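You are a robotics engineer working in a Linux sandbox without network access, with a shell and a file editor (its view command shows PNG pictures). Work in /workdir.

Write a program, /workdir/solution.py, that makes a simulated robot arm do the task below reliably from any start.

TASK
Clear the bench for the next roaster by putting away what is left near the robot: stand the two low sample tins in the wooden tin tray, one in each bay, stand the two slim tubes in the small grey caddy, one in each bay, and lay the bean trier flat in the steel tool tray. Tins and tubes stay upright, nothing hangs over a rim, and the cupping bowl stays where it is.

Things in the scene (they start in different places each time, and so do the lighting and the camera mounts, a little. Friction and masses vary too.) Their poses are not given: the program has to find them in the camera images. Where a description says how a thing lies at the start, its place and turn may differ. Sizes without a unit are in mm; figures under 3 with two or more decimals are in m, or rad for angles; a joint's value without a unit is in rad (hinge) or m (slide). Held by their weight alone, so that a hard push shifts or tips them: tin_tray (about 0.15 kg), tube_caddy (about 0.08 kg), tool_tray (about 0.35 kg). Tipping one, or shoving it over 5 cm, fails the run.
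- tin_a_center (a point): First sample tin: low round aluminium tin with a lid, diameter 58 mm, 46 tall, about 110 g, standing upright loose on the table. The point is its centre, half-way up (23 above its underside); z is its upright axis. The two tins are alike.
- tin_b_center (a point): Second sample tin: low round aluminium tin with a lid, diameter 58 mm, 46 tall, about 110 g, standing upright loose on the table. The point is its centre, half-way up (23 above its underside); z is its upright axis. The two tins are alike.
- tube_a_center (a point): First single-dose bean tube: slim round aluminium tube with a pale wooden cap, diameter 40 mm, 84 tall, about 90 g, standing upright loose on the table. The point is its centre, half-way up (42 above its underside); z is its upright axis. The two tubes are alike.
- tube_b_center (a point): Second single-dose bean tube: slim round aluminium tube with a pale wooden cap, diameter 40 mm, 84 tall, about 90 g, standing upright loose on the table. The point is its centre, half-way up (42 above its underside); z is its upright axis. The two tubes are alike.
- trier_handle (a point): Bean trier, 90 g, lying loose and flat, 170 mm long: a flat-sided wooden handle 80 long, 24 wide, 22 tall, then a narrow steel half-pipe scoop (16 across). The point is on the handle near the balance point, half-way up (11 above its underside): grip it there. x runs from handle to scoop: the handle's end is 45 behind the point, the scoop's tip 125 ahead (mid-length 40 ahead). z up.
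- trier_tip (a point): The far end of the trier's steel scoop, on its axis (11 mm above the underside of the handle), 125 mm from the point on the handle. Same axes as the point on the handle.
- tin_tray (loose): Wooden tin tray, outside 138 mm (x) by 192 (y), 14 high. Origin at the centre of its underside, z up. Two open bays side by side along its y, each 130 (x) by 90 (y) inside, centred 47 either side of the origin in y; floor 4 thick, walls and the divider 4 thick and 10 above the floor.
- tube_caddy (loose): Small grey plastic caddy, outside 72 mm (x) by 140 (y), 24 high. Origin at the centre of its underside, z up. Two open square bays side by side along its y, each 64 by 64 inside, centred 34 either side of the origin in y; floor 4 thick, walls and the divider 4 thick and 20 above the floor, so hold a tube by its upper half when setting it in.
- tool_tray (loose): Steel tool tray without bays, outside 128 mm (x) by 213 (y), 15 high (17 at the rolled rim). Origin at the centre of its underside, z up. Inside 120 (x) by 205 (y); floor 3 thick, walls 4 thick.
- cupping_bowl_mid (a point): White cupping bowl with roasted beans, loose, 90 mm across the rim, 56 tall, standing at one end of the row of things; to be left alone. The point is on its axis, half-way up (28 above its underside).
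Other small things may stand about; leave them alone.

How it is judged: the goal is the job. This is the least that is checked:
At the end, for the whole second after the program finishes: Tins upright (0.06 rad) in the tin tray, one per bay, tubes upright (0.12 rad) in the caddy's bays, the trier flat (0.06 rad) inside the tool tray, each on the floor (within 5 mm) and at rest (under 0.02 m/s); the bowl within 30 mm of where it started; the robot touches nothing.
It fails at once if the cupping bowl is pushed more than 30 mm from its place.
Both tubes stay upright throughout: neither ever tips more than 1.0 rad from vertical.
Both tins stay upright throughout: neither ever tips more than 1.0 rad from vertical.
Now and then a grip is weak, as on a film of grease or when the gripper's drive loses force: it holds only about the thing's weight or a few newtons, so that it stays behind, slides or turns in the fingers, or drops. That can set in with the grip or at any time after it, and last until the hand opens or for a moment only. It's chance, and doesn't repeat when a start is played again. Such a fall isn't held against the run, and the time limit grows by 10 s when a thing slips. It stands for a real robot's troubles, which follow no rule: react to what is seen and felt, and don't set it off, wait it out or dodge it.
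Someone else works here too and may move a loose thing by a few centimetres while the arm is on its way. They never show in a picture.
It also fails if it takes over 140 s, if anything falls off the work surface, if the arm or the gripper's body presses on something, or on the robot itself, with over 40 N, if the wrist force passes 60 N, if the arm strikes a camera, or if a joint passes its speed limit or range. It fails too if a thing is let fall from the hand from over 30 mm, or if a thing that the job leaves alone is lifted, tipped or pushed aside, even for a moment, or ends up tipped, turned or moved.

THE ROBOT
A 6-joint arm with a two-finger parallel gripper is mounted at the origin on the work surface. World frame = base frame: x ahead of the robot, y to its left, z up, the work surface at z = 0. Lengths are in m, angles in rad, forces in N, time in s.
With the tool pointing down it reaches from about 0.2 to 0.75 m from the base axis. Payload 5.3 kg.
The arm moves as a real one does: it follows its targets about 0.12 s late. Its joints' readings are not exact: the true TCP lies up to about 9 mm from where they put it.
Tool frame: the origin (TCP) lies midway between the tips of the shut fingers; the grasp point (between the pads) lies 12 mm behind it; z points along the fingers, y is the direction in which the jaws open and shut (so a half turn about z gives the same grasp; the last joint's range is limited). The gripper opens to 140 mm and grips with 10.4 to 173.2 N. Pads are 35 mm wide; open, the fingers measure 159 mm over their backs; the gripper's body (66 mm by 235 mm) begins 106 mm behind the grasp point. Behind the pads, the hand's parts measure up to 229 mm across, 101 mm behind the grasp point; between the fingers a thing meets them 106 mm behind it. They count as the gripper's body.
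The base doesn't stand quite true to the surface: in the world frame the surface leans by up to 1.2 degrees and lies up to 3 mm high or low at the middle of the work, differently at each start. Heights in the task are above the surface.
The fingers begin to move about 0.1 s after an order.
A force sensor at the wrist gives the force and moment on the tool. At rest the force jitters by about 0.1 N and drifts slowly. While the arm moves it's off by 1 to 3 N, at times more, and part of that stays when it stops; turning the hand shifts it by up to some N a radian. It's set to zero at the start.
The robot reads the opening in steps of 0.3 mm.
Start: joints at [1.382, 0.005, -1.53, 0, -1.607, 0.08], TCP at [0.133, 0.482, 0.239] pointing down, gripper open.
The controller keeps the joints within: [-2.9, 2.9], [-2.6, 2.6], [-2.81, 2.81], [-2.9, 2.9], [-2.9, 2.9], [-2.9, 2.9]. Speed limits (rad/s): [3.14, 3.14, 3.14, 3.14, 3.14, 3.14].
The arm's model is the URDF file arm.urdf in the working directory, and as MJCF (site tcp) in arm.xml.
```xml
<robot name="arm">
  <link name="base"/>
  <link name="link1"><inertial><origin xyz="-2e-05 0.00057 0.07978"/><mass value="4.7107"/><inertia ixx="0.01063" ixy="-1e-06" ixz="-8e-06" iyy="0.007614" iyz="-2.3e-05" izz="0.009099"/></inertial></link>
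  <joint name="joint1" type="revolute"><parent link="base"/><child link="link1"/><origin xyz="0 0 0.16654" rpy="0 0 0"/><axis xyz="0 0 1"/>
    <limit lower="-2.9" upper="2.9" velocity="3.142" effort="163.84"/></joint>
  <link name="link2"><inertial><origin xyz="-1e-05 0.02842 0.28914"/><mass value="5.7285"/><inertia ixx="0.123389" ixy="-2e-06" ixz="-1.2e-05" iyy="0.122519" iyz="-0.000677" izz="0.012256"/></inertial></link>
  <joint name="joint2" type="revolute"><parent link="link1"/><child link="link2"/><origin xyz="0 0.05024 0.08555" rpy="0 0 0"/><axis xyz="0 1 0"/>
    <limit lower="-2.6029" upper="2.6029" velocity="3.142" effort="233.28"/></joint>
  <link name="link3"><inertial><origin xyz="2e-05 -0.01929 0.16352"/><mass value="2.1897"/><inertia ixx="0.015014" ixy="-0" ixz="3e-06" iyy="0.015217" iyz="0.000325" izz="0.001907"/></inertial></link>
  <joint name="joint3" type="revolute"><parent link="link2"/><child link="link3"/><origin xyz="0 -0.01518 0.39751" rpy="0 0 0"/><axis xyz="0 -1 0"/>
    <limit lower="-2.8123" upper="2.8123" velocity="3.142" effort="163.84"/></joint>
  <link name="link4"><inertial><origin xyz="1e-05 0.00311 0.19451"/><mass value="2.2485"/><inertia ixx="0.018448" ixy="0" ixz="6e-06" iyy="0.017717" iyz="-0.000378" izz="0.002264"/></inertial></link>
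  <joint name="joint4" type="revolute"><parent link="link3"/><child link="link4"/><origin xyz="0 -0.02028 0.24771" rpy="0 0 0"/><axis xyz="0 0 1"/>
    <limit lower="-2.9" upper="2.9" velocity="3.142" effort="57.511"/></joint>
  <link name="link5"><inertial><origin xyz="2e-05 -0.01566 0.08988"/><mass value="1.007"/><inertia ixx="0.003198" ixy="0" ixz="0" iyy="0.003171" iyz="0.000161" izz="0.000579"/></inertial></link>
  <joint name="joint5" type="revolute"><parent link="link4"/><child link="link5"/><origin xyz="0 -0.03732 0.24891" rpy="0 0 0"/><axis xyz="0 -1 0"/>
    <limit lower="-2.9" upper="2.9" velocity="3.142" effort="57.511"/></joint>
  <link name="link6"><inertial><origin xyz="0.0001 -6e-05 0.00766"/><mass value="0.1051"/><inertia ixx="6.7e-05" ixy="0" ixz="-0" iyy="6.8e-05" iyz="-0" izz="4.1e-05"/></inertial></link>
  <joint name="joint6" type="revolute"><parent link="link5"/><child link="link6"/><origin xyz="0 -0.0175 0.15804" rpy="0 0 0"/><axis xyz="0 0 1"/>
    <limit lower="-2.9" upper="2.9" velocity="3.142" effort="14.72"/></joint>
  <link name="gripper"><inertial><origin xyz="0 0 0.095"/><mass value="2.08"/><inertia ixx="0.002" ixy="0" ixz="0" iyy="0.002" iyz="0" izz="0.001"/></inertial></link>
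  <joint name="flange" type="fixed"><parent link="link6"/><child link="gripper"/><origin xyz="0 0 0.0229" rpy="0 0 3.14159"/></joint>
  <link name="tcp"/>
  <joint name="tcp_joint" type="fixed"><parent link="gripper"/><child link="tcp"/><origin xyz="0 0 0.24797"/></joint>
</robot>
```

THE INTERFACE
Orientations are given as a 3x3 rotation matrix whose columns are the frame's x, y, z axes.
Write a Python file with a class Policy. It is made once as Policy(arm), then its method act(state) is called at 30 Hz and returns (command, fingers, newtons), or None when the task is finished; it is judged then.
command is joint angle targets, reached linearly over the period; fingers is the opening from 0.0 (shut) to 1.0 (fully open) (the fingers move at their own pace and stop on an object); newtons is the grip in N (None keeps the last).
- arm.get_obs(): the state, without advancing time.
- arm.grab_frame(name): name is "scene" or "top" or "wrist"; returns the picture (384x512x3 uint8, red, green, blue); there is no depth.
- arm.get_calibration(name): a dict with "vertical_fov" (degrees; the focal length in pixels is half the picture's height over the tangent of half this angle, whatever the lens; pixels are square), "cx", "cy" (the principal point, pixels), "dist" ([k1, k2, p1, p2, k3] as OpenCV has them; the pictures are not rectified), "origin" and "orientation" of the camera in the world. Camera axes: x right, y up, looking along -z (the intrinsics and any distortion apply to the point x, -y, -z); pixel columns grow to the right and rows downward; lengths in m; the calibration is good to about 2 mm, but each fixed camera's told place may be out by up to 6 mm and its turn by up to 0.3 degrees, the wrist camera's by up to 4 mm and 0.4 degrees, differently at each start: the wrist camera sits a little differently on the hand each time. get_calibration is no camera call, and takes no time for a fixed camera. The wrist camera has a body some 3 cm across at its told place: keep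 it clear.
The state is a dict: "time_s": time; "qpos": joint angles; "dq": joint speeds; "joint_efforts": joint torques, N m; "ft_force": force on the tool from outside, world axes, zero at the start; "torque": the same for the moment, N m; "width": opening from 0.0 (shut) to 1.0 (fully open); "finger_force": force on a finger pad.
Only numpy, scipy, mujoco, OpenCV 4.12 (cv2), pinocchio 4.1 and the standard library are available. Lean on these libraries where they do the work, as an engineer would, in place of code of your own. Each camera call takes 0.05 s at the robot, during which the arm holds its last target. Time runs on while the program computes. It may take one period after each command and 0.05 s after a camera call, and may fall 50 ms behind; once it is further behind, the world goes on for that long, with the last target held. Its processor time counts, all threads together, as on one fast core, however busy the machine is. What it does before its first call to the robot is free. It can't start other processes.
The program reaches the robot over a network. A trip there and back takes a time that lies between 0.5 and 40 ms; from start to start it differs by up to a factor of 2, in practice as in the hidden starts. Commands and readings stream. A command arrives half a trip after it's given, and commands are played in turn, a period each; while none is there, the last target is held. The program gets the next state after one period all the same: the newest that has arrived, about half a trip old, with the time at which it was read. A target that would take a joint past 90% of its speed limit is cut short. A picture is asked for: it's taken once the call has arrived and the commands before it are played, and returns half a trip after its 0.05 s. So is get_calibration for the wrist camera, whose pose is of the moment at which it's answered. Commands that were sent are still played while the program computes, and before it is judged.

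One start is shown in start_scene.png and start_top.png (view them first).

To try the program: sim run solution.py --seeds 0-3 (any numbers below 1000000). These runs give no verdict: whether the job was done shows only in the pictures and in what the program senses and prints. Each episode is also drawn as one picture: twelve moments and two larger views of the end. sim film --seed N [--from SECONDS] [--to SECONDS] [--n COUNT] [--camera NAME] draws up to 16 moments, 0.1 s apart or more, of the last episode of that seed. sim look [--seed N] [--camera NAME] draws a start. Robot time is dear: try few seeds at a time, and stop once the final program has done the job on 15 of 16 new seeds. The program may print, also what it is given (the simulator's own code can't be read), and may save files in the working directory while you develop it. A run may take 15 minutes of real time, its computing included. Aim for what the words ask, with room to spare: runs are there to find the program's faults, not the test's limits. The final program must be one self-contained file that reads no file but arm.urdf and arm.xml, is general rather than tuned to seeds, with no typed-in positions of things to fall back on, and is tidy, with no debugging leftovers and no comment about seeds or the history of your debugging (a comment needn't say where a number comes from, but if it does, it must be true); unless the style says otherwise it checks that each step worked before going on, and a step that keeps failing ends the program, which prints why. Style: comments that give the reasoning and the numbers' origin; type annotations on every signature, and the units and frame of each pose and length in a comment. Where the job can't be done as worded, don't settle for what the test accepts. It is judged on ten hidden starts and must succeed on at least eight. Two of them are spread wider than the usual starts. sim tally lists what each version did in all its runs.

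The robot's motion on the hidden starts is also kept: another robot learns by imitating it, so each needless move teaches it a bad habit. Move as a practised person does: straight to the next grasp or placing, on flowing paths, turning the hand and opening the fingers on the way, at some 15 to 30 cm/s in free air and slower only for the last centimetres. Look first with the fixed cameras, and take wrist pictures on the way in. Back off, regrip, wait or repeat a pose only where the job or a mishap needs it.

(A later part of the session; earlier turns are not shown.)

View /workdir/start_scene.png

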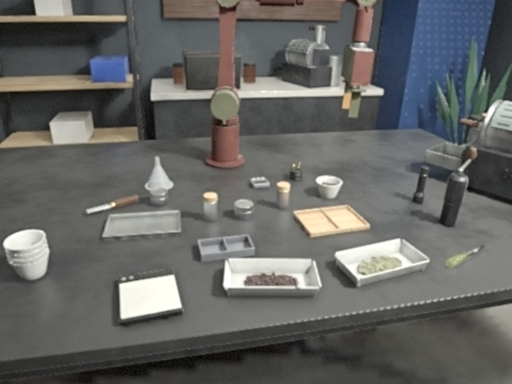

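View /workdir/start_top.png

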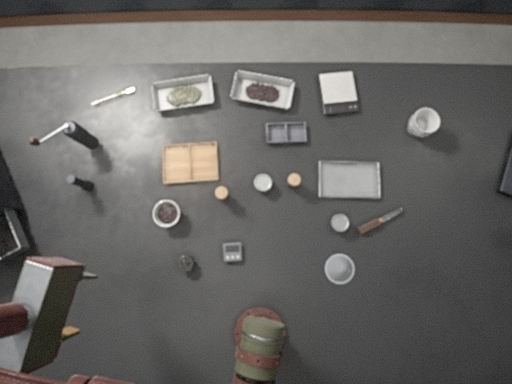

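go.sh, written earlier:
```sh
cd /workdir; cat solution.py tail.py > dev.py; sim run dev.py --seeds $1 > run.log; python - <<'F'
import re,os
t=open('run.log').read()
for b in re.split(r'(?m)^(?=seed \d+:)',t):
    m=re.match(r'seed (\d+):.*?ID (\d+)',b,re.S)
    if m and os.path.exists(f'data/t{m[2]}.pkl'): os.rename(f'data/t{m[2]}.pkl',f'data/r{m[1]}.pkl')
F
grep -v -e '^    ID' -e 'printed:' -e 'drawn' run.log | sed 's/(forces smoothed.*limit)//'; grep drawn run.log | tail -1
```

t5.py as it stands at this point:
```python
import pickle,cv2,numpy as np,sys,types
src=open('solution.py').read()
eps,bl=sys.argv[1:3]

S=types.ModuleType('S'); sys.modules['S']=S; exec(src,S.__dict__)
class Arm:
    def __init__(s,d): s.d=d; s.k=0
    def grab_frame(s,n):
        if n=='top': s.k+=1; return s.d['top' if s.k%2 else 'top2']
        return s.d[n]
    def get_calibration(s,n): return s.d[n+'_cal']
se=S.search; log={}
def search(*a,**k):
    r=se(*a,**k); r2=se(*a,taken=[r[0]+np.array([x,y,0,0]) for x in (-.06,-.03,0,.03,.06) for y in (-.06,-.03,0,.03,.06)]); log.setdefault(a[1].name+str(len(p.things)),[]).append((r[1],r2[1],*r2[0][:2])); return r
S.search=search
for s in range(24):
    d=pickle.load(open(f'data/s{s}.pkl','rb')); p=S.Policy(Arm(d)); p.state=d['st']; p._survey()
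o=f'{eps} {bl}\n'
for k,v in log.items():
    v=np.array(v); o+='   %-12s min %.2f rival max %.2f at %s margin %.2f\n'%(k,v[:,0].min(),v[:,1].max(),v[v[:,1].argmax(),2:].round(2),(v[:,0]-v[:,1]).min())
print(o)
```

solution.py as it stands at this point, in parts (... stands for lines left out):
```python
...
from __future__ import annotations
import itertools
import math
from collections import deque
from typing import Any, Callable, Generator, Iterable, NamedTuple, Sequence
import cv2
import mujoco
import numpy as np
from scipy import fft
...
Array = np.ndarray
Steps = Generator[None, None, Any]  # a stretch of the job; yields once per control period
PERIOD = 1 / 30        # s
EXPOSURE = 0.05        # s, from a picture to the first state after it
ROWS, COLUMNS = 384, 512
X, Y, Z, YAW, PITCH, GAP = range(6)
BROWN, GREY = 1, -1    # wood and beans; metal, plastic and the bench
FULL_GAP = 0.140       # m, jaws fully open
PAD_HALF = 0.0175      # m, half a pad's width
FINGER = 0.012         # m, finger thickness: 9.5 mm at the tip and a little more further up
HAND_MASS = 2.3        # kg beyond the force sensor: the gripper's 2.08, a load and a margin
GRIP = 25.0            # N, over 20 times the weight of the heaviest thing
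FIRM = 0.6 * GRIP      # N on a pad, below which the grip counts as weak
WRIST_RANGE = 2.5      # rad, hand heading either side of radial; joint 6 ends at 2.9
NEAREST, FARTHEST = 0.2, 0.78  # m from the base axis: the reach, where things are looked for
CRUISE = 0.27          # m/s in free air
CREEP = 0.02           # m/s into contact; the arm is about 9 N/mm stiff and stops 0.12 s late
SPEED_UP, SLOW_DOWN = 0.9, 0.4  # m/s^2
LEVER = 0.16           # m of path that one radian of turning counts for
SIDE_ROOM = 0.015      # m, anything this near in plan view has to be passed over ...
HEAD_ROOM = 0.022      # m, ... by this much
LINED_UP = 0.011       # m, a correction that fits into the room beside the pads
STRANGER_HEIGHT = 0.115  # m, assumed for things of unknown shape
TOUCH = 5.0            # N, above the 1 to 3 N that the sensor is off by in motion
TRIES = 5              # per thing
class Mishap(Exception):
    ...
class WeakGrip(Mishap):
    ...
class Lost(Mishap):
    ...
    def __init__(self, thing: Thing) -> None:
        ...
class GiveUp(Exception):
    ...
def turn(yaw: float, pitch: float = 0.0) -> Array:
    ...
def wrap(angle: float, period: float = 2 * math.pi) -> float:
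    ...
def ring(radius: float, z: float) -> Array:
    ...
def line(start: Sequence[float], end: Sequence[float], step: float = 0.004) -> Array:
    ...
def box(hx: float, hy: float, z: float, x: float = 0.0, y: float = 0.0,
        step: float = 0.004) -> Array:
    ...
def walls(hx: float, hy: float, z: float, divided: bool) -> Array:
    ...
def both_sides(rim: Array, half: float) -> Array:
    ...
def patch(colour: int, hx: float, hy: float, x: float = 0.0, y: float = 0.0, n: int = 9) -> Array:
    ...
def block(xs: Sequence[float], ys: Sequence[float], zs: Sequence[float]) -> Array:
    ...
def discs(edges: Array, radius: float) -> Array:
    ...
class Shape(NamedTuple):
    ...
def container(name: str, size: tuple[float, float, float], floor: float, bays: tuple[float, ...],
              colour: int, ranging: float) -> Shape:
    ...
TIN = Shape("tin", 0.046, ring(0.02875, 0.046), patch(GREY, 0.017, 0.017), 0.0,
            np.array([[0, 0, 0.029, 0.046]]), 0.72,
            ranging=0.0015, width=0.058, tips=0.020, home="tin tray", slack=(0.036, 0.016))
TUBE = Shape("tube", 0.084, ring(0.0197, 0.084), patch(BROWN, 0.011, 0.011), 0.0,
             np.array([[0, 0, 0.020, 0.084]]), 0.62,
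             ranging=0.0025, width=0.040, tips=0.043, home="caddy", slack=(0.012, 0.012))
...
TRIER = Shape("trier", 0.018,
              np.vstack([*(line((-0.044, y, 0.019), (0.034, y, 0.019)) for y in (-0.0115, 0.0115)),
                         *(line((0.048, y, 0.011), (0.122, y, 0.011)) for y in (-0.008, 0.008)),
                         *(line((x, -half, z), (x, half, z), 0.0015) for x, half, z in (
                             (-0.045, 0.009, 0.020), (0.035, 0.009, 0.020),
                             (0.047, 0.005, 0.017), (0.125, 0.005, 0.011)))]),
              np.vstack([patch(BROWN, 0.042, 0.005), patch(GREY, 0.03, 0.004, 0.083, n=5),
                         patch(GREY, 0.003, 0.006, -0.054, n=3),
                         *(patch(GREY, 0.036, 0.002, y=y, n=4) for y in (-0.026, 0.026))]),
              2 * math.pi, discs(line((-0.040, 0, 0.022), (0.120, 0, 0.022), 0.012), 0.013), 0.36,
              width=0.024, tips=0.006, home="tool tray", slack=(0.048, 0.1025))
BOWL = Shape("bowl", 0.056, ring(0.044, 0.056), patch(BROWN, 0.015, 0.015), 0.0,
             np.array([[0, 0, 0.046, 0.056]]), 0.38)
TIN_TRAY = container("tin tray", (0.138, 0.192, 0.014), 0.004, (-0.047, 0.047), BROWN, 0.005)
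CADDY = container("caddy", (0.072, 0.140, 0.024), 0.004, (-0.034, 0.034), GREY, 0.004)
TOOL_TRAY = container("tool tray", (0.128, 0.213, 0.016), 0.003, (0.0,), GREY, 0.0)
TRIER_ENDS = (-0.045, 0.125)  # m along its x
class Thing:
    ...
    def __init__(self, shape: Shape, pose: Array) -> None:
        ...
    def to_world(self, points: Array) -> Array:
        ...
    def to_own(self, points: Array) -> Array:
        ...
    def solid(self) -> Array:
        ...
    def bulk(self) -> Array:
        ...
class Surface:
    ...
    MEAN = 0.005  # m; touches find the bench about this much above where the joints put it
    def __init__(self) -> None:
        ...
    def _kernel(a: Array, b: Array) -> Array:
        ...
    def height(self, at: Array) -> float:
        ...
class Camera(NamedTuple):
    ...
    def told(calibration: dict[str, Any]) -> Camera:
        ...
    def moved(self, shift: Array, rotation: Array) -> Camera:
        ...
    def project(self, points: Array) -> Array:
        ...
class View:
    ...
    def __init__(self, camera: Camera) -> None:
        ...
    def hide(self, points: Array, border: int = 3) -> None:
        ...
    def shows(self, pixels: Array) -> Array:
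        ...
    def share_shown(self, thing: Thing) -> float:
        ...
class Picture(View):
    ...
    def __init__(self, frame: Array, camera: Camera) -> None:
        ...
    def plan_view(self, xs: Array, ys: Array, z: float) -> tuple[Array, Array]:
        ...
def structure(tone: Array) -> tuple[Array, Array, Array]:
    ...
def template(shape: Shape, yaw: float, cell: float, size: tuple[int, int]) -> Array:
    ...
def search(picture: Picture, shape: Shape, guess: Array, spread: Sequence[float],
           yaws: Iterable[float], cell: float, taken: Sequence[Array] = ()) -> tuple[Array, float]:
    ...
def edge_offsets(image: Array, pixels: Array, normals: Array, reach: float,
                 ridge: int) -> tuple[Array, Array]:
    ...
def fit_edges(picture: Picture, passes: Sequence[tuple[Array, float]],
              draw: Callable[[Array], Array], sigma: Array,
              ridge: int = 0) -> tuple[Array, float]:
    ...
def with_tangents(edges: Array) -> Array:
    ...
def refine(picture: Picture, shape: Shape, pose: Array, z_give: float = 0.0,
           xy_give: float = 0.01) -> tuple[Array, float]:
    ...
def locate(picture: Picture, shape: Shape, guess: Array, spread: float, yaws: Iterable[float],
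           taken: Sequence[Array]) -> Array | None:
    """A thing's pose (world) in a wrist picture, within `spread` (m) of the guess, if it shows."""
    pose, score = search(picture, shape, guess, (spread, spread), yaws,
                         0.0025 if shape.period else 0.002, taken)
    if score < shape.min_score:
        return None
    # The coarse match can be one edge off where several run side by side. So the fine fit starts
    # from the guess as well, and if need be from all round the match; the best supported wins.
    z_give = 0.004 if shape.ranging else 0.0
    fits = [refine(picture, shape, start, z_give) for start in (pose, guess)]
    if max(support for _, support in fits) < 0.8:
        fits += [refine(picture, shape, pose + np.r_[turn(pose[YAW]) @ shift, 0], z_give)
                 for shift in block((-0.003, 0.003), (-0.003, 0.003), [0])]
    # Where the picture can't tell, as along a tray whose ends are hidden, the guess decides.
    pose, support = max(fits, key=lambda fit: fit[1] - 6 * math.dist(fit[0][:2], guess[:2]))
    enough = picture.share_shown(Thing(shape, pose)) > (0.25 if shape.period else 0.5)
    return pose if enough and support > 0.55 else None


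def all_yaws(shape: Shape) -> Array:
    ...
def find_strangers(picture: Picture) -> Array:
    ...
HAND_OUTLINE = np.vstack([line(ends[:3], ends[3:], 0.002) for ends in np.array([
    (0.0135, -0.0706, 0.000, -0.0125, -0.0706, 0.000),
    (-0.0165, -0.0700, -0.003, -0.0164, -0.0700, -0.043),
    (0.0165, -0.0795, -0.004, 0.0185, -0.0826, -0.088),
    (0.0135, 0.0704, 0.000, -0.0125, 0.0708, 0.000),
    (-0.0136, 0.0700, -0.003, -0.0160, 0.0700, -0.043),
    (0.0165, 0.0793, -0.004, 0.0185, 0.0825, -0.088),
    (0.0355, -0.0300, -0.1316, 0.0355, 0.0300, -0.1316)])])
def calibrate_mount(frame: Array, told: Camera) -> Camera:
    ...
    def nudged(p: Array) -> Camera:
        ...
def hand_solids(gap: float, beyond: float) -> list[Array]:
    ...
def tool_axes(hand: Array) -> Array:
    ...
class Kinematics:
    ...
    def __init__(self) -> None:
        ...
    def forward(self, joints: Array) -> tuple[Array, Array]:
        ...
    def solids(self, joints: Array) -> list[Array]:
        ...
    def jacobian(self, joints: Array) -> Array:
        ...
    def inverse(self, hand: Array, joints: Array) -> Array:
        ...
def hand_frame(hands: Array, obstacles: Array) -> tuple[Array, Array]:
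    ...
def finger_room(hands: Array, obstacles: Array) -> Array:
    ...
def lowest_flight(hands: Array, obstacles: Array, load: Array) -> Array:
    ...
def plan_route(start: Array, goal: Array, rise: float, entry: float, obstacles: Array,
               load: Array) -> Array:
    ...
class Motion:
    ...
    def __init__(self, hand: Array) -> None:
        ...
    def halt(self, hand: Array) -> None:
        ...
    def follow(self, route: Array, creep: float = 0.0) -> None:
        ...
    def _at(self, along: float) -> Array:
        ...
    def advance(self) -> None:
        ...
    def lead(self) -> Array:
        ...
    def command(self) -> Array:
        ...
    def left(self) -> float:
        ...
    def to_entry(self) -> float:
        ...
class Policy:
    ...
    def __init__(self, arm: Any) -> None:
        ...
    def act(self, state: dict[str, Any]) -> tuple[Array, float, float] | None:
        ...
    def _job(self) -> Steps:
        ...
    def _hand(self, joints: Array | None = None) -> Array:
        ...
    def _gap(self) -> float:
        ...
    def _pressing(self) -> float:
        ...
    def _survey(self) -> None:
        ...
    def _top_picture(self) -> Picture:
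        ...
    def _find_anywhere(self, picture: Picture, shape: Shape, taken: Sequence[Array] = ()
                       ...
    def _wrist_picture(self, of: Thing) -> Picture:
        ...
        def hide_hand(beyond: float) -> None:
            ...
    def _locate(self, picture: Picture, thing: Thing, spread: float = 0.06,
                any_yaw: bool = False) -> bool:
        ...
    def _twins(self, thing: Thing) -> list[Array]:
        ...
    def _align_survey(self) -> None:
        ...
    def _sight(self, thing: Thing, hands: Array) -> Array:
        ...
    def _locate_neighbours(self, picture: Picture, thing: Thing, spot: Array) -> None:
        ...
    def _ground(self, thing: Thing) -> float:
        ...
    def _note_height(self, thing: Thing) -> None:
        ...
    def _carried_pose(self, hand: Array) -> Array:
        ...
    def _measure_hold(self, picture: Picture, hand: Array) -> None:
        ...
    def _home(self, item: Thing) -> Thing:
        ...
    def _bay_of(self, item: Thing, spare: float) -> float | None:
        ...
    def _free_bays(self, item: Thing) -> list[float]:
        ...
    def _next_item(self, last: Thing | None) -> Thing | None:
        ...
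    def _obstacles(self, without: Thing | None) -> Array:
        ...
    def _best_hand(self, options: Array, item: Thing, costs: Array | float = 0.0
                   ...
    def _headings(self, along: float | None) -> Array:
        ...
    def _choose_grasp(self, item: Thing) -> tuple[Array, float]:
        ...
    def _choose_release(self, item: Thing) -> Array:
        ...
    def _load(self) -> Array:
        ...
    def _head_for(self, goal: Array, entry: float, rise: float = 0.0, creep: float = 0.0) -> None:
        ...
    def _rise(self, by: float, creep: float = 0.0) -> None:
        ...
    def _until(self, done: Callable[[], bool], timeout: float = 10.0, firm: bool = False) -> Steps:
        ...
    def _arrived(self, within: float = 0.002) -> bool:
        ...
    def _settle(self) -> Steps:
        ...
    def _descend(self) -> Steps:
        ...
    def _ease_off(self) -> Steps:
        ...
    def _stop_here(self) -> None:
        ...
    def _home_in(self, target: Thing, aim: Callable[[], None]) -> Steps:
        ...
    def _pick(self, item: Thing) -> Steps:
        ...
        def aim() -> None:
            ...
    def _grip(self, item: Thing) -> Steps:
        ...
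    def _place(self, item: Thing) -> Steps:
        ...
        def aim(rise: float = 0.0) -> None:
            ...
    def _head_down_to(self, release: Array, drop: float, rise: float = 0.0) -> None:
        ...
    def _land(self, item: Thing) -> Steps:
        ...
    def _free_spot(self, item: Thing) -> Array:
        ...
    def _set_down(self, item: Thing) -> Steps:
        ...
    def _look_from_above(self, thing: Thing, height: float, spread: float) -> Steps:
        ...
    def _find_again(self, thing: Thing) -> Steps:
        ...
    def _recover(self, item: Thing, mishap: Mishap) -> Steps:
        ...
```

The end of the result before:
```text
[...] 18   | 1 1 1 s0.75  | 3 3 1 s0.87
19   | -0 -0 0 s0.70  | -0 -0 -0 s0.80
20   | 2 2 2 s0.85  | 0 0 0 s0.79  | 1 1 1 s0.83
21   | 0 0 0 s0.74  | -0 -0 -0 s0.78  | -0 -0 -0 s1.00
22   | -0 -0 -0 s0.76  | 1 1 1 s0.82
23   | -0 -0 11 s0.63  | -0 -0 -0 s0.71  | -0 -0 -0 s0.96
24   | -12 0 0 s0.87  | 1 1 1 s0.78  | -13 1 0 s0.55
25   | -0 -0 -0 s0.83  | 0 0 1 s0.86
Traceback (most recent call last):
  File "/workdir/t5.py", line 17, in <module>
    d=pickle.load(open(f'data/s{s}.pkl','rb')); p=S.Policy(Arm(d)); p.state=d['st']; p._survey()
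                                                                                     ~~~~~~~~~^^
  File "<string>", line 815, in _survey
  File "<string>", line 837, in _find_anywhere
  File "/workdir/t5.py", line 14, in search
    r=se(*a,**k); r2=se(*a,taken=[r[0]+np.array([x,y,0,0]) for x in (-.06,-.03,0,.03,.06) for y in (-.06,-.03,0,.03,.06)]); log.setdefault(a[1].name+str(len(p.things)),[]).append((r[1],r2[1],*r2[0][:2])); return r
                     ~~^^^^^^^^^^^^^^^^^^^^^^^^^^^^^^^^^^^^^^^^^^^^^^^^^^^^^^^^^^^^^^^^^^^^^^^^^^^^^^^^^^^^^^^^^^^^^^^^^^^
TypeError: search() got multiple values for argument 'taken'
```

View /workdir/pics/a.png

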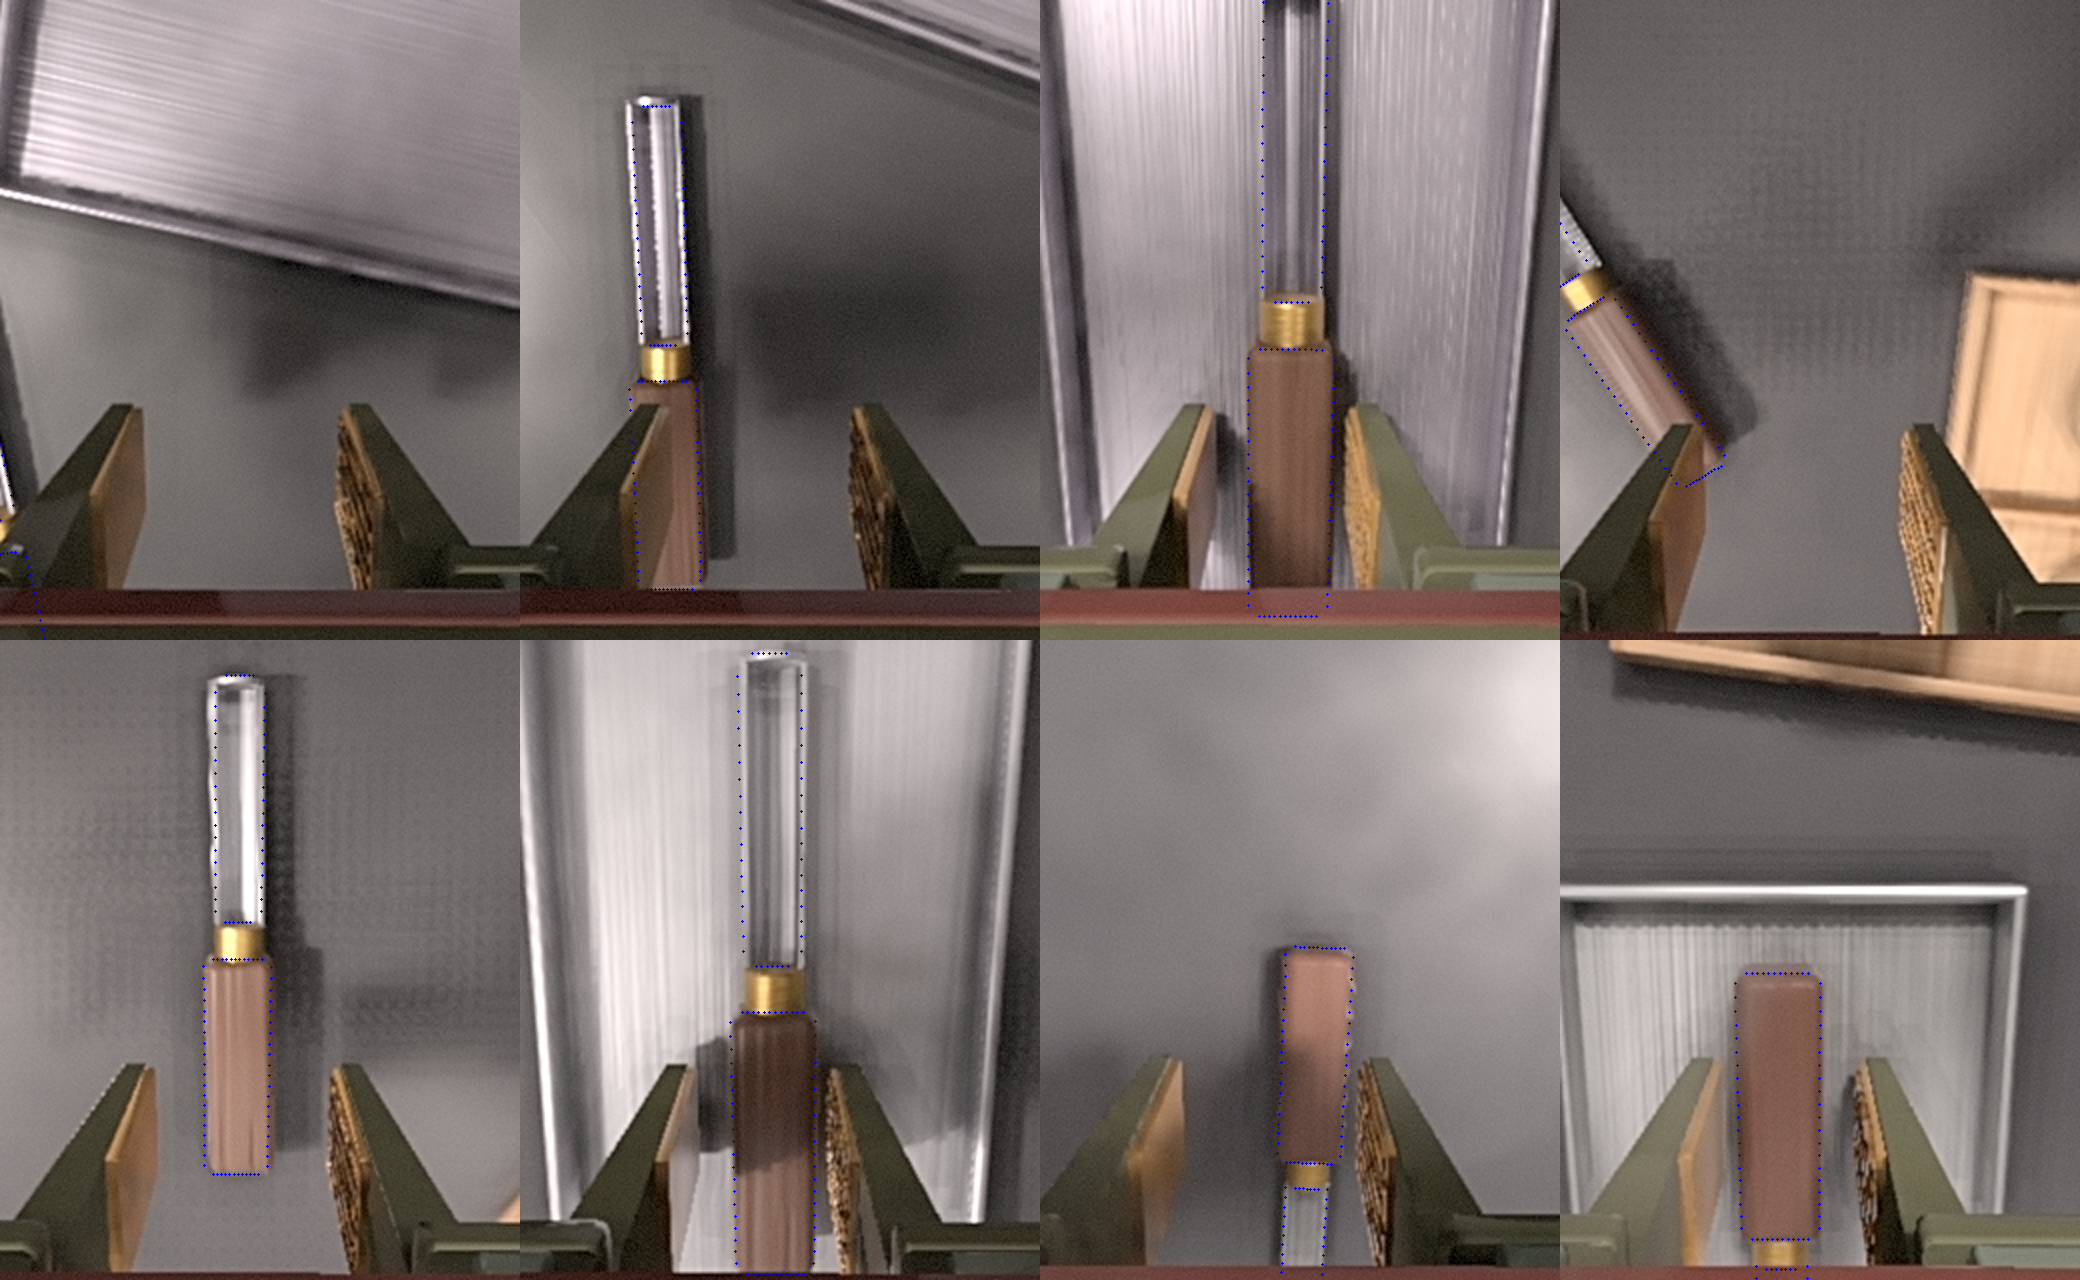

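```bash
cd /workdir; sed -i 's/fit\[1\] - 6 \* math.dist/fit[1] - 4 * math.dist/' solution.py; sed -i 's/r2=se(\*a,taken/r2=se(*a[:6],taken/' t5.py; OMP_NUM_THREADS=1 python t5.py a b; bash go.sh 26-37
```

```bash
cd /workdir; cp tail.py tail0.py; cat >> tail.py <<'E'
_Q=Policy
class Policy(_Q):
    """fault injection: first carry of each item is upset at a random moment"""
    def __init__(s,a): super().__init__(a); s.seen=set(); s.t0=None; s.rng=None; s.mode=None
    def act(s,st):
        if s.rng is None: s.rng=np.random.default_rng(int(abs(st['joint_efforts'][0])*1e6))
        h=s.held
        if h is not None and id(h) not in s.seen:
            s.seen.add(id(h)); s.t0=st['time_s']+s.rng.uniform(.25,1.3); s.mode=MODE; s.who=h
        on=s.mode and st['time_s']>s.t0
        if on and h is None: s.mode=None; on=False
        r=super().act(st)
        if r is None or not on: return r
        if s.mode=='weak' or (s.who.shape is TUBE and st['time_s']>s.t0+0 and s._hand()[2]>.06): return r[0],r[1],10.4
        if st['time_s']<s.t0+.1: return r[0],(s.who.shape.width+.004)/.14,r[2]
        return r
E
(echo "MODE='weak'"; cat tail.py) > tw; (echo "MODE='drop'"; cat tail.py) > td; cp tw tail.py; bash go.sh 100-101; cp td tail.py; bash go.sh 102-104; cp tail0.py tail.py
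```

```text
a b
   tin tray0    min 0.65 rival max 0.27 at [0.64 0.12] margin 0.50
   tube1        min 0.93 rival max 0.96 at [ 0.44 -0.19] margin 0.00
   tube2        min 0.84 rival max 0.66 at [0.41 0.34] margin 0.28
   tool tray3   min 0.84 rival max 0.53 at [ 0.72 -0.01] margin 0.34
   tin4         min 0.94 rival max 0.97 at [0.47 0.11] margin 0.00
   tin5         min 0.93 rival max 0.75 at [0.54 0.34] margin 0.20
   caddy6       min 0.63 rival max 0.44 at [ 0.34 -0.06] margin 0.25
   bowl7        min 0.52 rival max 0.42 at [ 0.21 -0.26] margin 0.12
   trier8       min 0.43 rival max 0.53 at [ 0.5  -0.32] margin -0.06

seed 26: ran (32.61 s, 0.67 s of it while the program computed)
  peaks : {'wrist_N': 14.47, 'joint_speed': 0.47}
       note 18.4 tube touch=False dz=1.3
    All put away after 31.3 s.
    tube [  2. -33.   5.] -3.10; tube [ 0. 36.  6.] -2.01; tin [ -0. -48.   8.] 1.05; tin [-0. 47.  6.] 0.63; trier [  1. -40.   3.] 1.57; 
seed 27: ran (47.69 s, 0.6 s of it while the program computed)
  peaks : {'wrist_N': 16.55, 'joint_speed': 0.38}; upsets: ['tin_a was moved 32 mm at 3.2 s']
    30.2 s, trier: the tool tray is not where it was
    37.7 s, trier: the tool tray is not where it was
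    All put away after 46.4 s.
    tube [ -0. -32.   4.] -3.07; tube [ 1. 34.  1.] -1.98; tin [ -1. -46.   3.] -3.10; tin [-1. 48.  1.] -2.01; trier [ -1. -39.   3.] 1.57; 
seed 28: ran (38.89 s, 0.78 s of it while the program computed)
  peaks : {'wrist_N': 15.59, 'joint_speed': 0.36}
    24.6 s, trier: the grip has lost its force
       note 25.4 trier touch=False dz=1.6
    30.1 s, trier: the tool tray is not where it was
    All put away after 37.6 s.
    tube [  0. -34.   1.] -0.14; tube [-0. 35.  1.] -0.08; tin [ -2. -47.   1.] -3.03; tin [-3. 43.  2.] -3.03; trier [ 1. 40.  3.] -1.58; 
seed 29: ran (57.08 s, 1.31 s of it while the program computed)
  peaks : {'wrist_N': 39.91, 'joint_speed': 0.28}
    25.1 s, trier: the grip has lost its force
    30.1 s, trier: the tool tray is not where it was
    37.4 s, trier: the tool tray is not where it was
    44.9 s, trier: the tool tray is not where it was
    52.4 s, trier: the tool tray is not where it was
    Stopped at 55.6 s: the trier failed 5 times
    tube [  1. -33.   4.] -0.03; tube [-1. 36.  3.] -0.03; tin [ 1. 51.  4.] -3.09; tin [ -2. -48.   4.] 3.14; trier [-121.   36.   -1.] -1.55; 
seed 30: ran (14.94 s, 0.65 s of it while the program computed)
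  peaks : {'wrist_N': 25.17, 'joint_speed': 0.26}
    7.5 s, tube: the tube is not where it was
    Stopped at 13.5 s: no camera shows the tube standing within reach
    tube [ 29. 264.  -0.] -0.03; tube [  2. -35.  30.] 1.06; tin [-223.   33.    0.] -0.02; tin [-159. -179.    0.] -0.02; trier [ 155. -120.    0.] 0.96; 
seed 31: ran (29.58 s, 0.33 s of it while the program computed)
  peaks : {'wrist_N': 16.07, 'joint_speed': 0.43}; upsets: ['tin_a was moved 18 mm at 12.8 s']
    All put away after 28.3 s.
    tube [-2. 33.  2.] -0.11; tube [ -1. -35.  -0.] 1.09; tin [  0. -48.   1.] 0.02; tin [-2. 47.  1.] 0.27; trier [ -0. -41.   3.] 1.57; 
seed 32: ran (2.0 s, 0.54 s of it while the program computed)
  peaks : {'wrist_N': 0.06, 'joint_speed': 0.0}
    Stopped at 0.0 s: the top camera does not show the trier
    tube [-98. 406.   0.] -0.01; tube [-53. 485.   0.] -0.01; tin [164. 459.   0.] -3.10; tin [ 91. 594.   0.] -3.10; 
seed 33: ran (30.47 s, 0.74 s of it while the program computed)
  peaks : {'wrist_N': 14.56, 'joint_speed': 0.28}; upsets: ['tin_a was moved 18 mm at 3.7 s']
    All put away after 29.2 s.
    tube [-0. 35.  7.] -3.03; tube [ -1. -36.   6.] -2.15; tin [ -0. -46.   2.] -3.08; tin [-0. 49.  2.] -3.08; trier [  0. -40.   3.] 1.57; 
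seed 34: ran (29.86 s, 0.52 s of it while the program computed)
  peaks : {'wrist_N': 17.48, 'joint_speed': 0.31}
       note 27.6 trier touch=False dz=1.9
    All put away after 28.6 s.
    tube [ 1. 34.  5.] -0.05; tube [ -0. -34.   3.] -0.10; tin [ 0. 47.  2.] -0.10; tin [ -0. -46.  -1.] -0.04; trier [ -0. -38.   3.] 1.58; 
seed 35: ran (31.03 s, 0.45 s of it while the program computed)
  peaks : {'wrist_N': 13.92, 'joint_speed': 0.47}; upsets: ['tin_a was moved 22 mm at 2.8 s']
    All put away after 29.7 s.
    tube [ -1. -35.   3.] -2.81; tube [ 1. 35.  2.] -3.06; tin [-0. 48. -0.] -0.11; tin [ -1. -47.  -0.] 0.15; trier [  1. -40.   3.] 1.58; 
seed 36: ran (31.12 s, 0.68 s of it while the program computed)
  peaks : {'wrist_N': 15.72, 'joint_speed': 0.26}
       note 28.9 trier touch=False dz=1.4
    All put away after 29.8 s.
    tube [  1. -34.   3.] 0.17; tube [ 1. 34.  2.] 0.02; tin [ 3. 48.  2.] 0.02; tin [  0. -47.   2.] 0.07; trier [ -0. -40.   3.] 1.56; 
seed 37: ran (33.0 s, 0.68 s of it while the program computed)
  peaks : {'wrist_N': 16.54, 'joint_speed': 0.28}
    All put away after 31.7 s.
    tube [-0. 35.  1.] 0.63; tube [ -0. -35.   4.] 1.05; tin [  2. -47.   4.] -0.05; tin [-1. 47.  1.] -0.05; trier [-0. 39.  4.] -1.58; 
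12 run
seed 37 drawn, picture: /workdir/pics/film_77_37.png
```

```text
seed 100: ran (41.23 s, 0.46 s of it while the program computed)
  peaks : {'wrist_N': 23.41, 'joint_speed': 0.34}
    4.1 s, tube: the grip has lost its force
    13.0 s, tube: the grip has lost its force
    21.1 s, tin: the grip has lost its force
    27.5 s, tin: the grip has lost its force
    34.7 s, trier: the grip has lost its force
    All put away after 39.9 s.
    tube [ -1. -31.   5.] -3.09; tube [ 0. 35.  9.] -1.97; tin [  0. -47.   3.] -2.47; tin [ 2. 48.  4.] -3.03; trier [  1. -42.   3.] 1.56; 
seed 101: ran (43.26 s, 0.58 s of it while the program computed)
  peaks : {'wrist_N': 25.94, 'joint_speed': 0.34}
    5.0 s, tin: the grip has lost its force
    9.6 s, tin: the tin is not where it was
    13.5 s, tin: the grip has lost its force
    15.5 s, tin: the grip has lost its force
       note 16.4 tin touch=False dz=1.6
    21.3 s, tube: the grip has lost its force
       note 22.0 tube touch=False dz=1.8
    27.8 s, tube: the grip has lost its force
       note 28.6 tube touch=False dz=1.7
    35.5 s, trier: the grip has lost its force
    All put away after 42.0 s.
    tube [ -1. -34.   1.] -0.10; tube [-0. 34.  0.] -0.10; tin [  0. -50.  -5.] -0.02; tin [-3. 46. -8.] -0.08; trier [ -2. -42.   3.] 1.58; 
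2 run
seed 101 drawn, picture: /workdir/pics/film_79_101.png
seed 102: ran (21.67 s, 0.54 s of it while the program computed)
  peaks : {'wrist_N': 6.37, 'joint_speed': 0.26}; upsets: ['tin_a was moved 26 mm at 4.6 s']
    5.0 s, tin: the grip has lost its force
    5.2 s, tin: it slipped out of the fingers
    14.1 s, tin: the grip has lost its force
    14.3 s, tin: it slipped out of the fingers
    Stopped at 20.3 s: no camera shows the tin standing within reach
    tube [ 48. 192.  -0.] -3.10; tube [ 47. 310.  -2.] -3.10; tin [ -3. -45.   2.] -3.09; tin [67. -1. 55.] -2.47; trier [-310.  292.    0.] 1.22; 
seed 103: ran (68.33 s, 0.68 s of it while the program computed)
  peaks : {'wrist_N': 23.7, 'joint_speed': 0.27}
    4.8 s, tin: the grip has lost its force
    5.0 s, tin: it slipped out of the fingers
    12.2 s, tube: the grip has lost its force
    18.9 s, tin: the grip has lost its force
    19.0 s, tin: it slipped out of the fingers
    26.5 s, tube: the grip has lost its force
       note 27.4 tube touch=False dz=1.2
    34.7 s, trier: the grip has lost its force
    34.9 s, trier: it slipped out of the fingers
    41.2 s, trier: the tool tray is not where it was
    48.6 s, trier: the tool tray is not where it was
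    56.2 s, trier: the tool tray is not where it was
    63.8 s, trier: the tool tray is not where it was
    Stopped at 66.9 s: the trier failed 5 times
    tube [ 1. 35.  1.] -0.05; tube [ -1. -35.   1.] -0.05; tin [-2. 48. -7.] 0.43; tin [  1. -48.   2.] 1.33; trier [-115.  -35.    2.] 1.58; 
seed 104: ran (43.03 s, 0.72 s of it while the program computed)
  peaks : {'wrist_N': 4.5, 'joint_speed': 0.24}
    5.8 s, tin: the grip has lost its force
    6.0 s, tin: it slipped out of the fingers
    14.7 s, tin: the tin is not where it was
    22.4 s, tin: the tin is not where it was
    30.3 s, tin: the tin is not where it was
    38.3 s, tin: the tin is not where it was
    Stopped at 41.6 s: the tin failed 5 times
    tube [-171.   72.   -4.] -0.01; tube [-221.  392.    0.] -0.01; tin [ -7. 246.  -3.] -3.05; tin [-24. 315.   0.] -3.05; trier [-192. -285.    0.] -3.10; 
3 run
seed 104 drawn, picture: /workdir/pics/film_82_104.png
```

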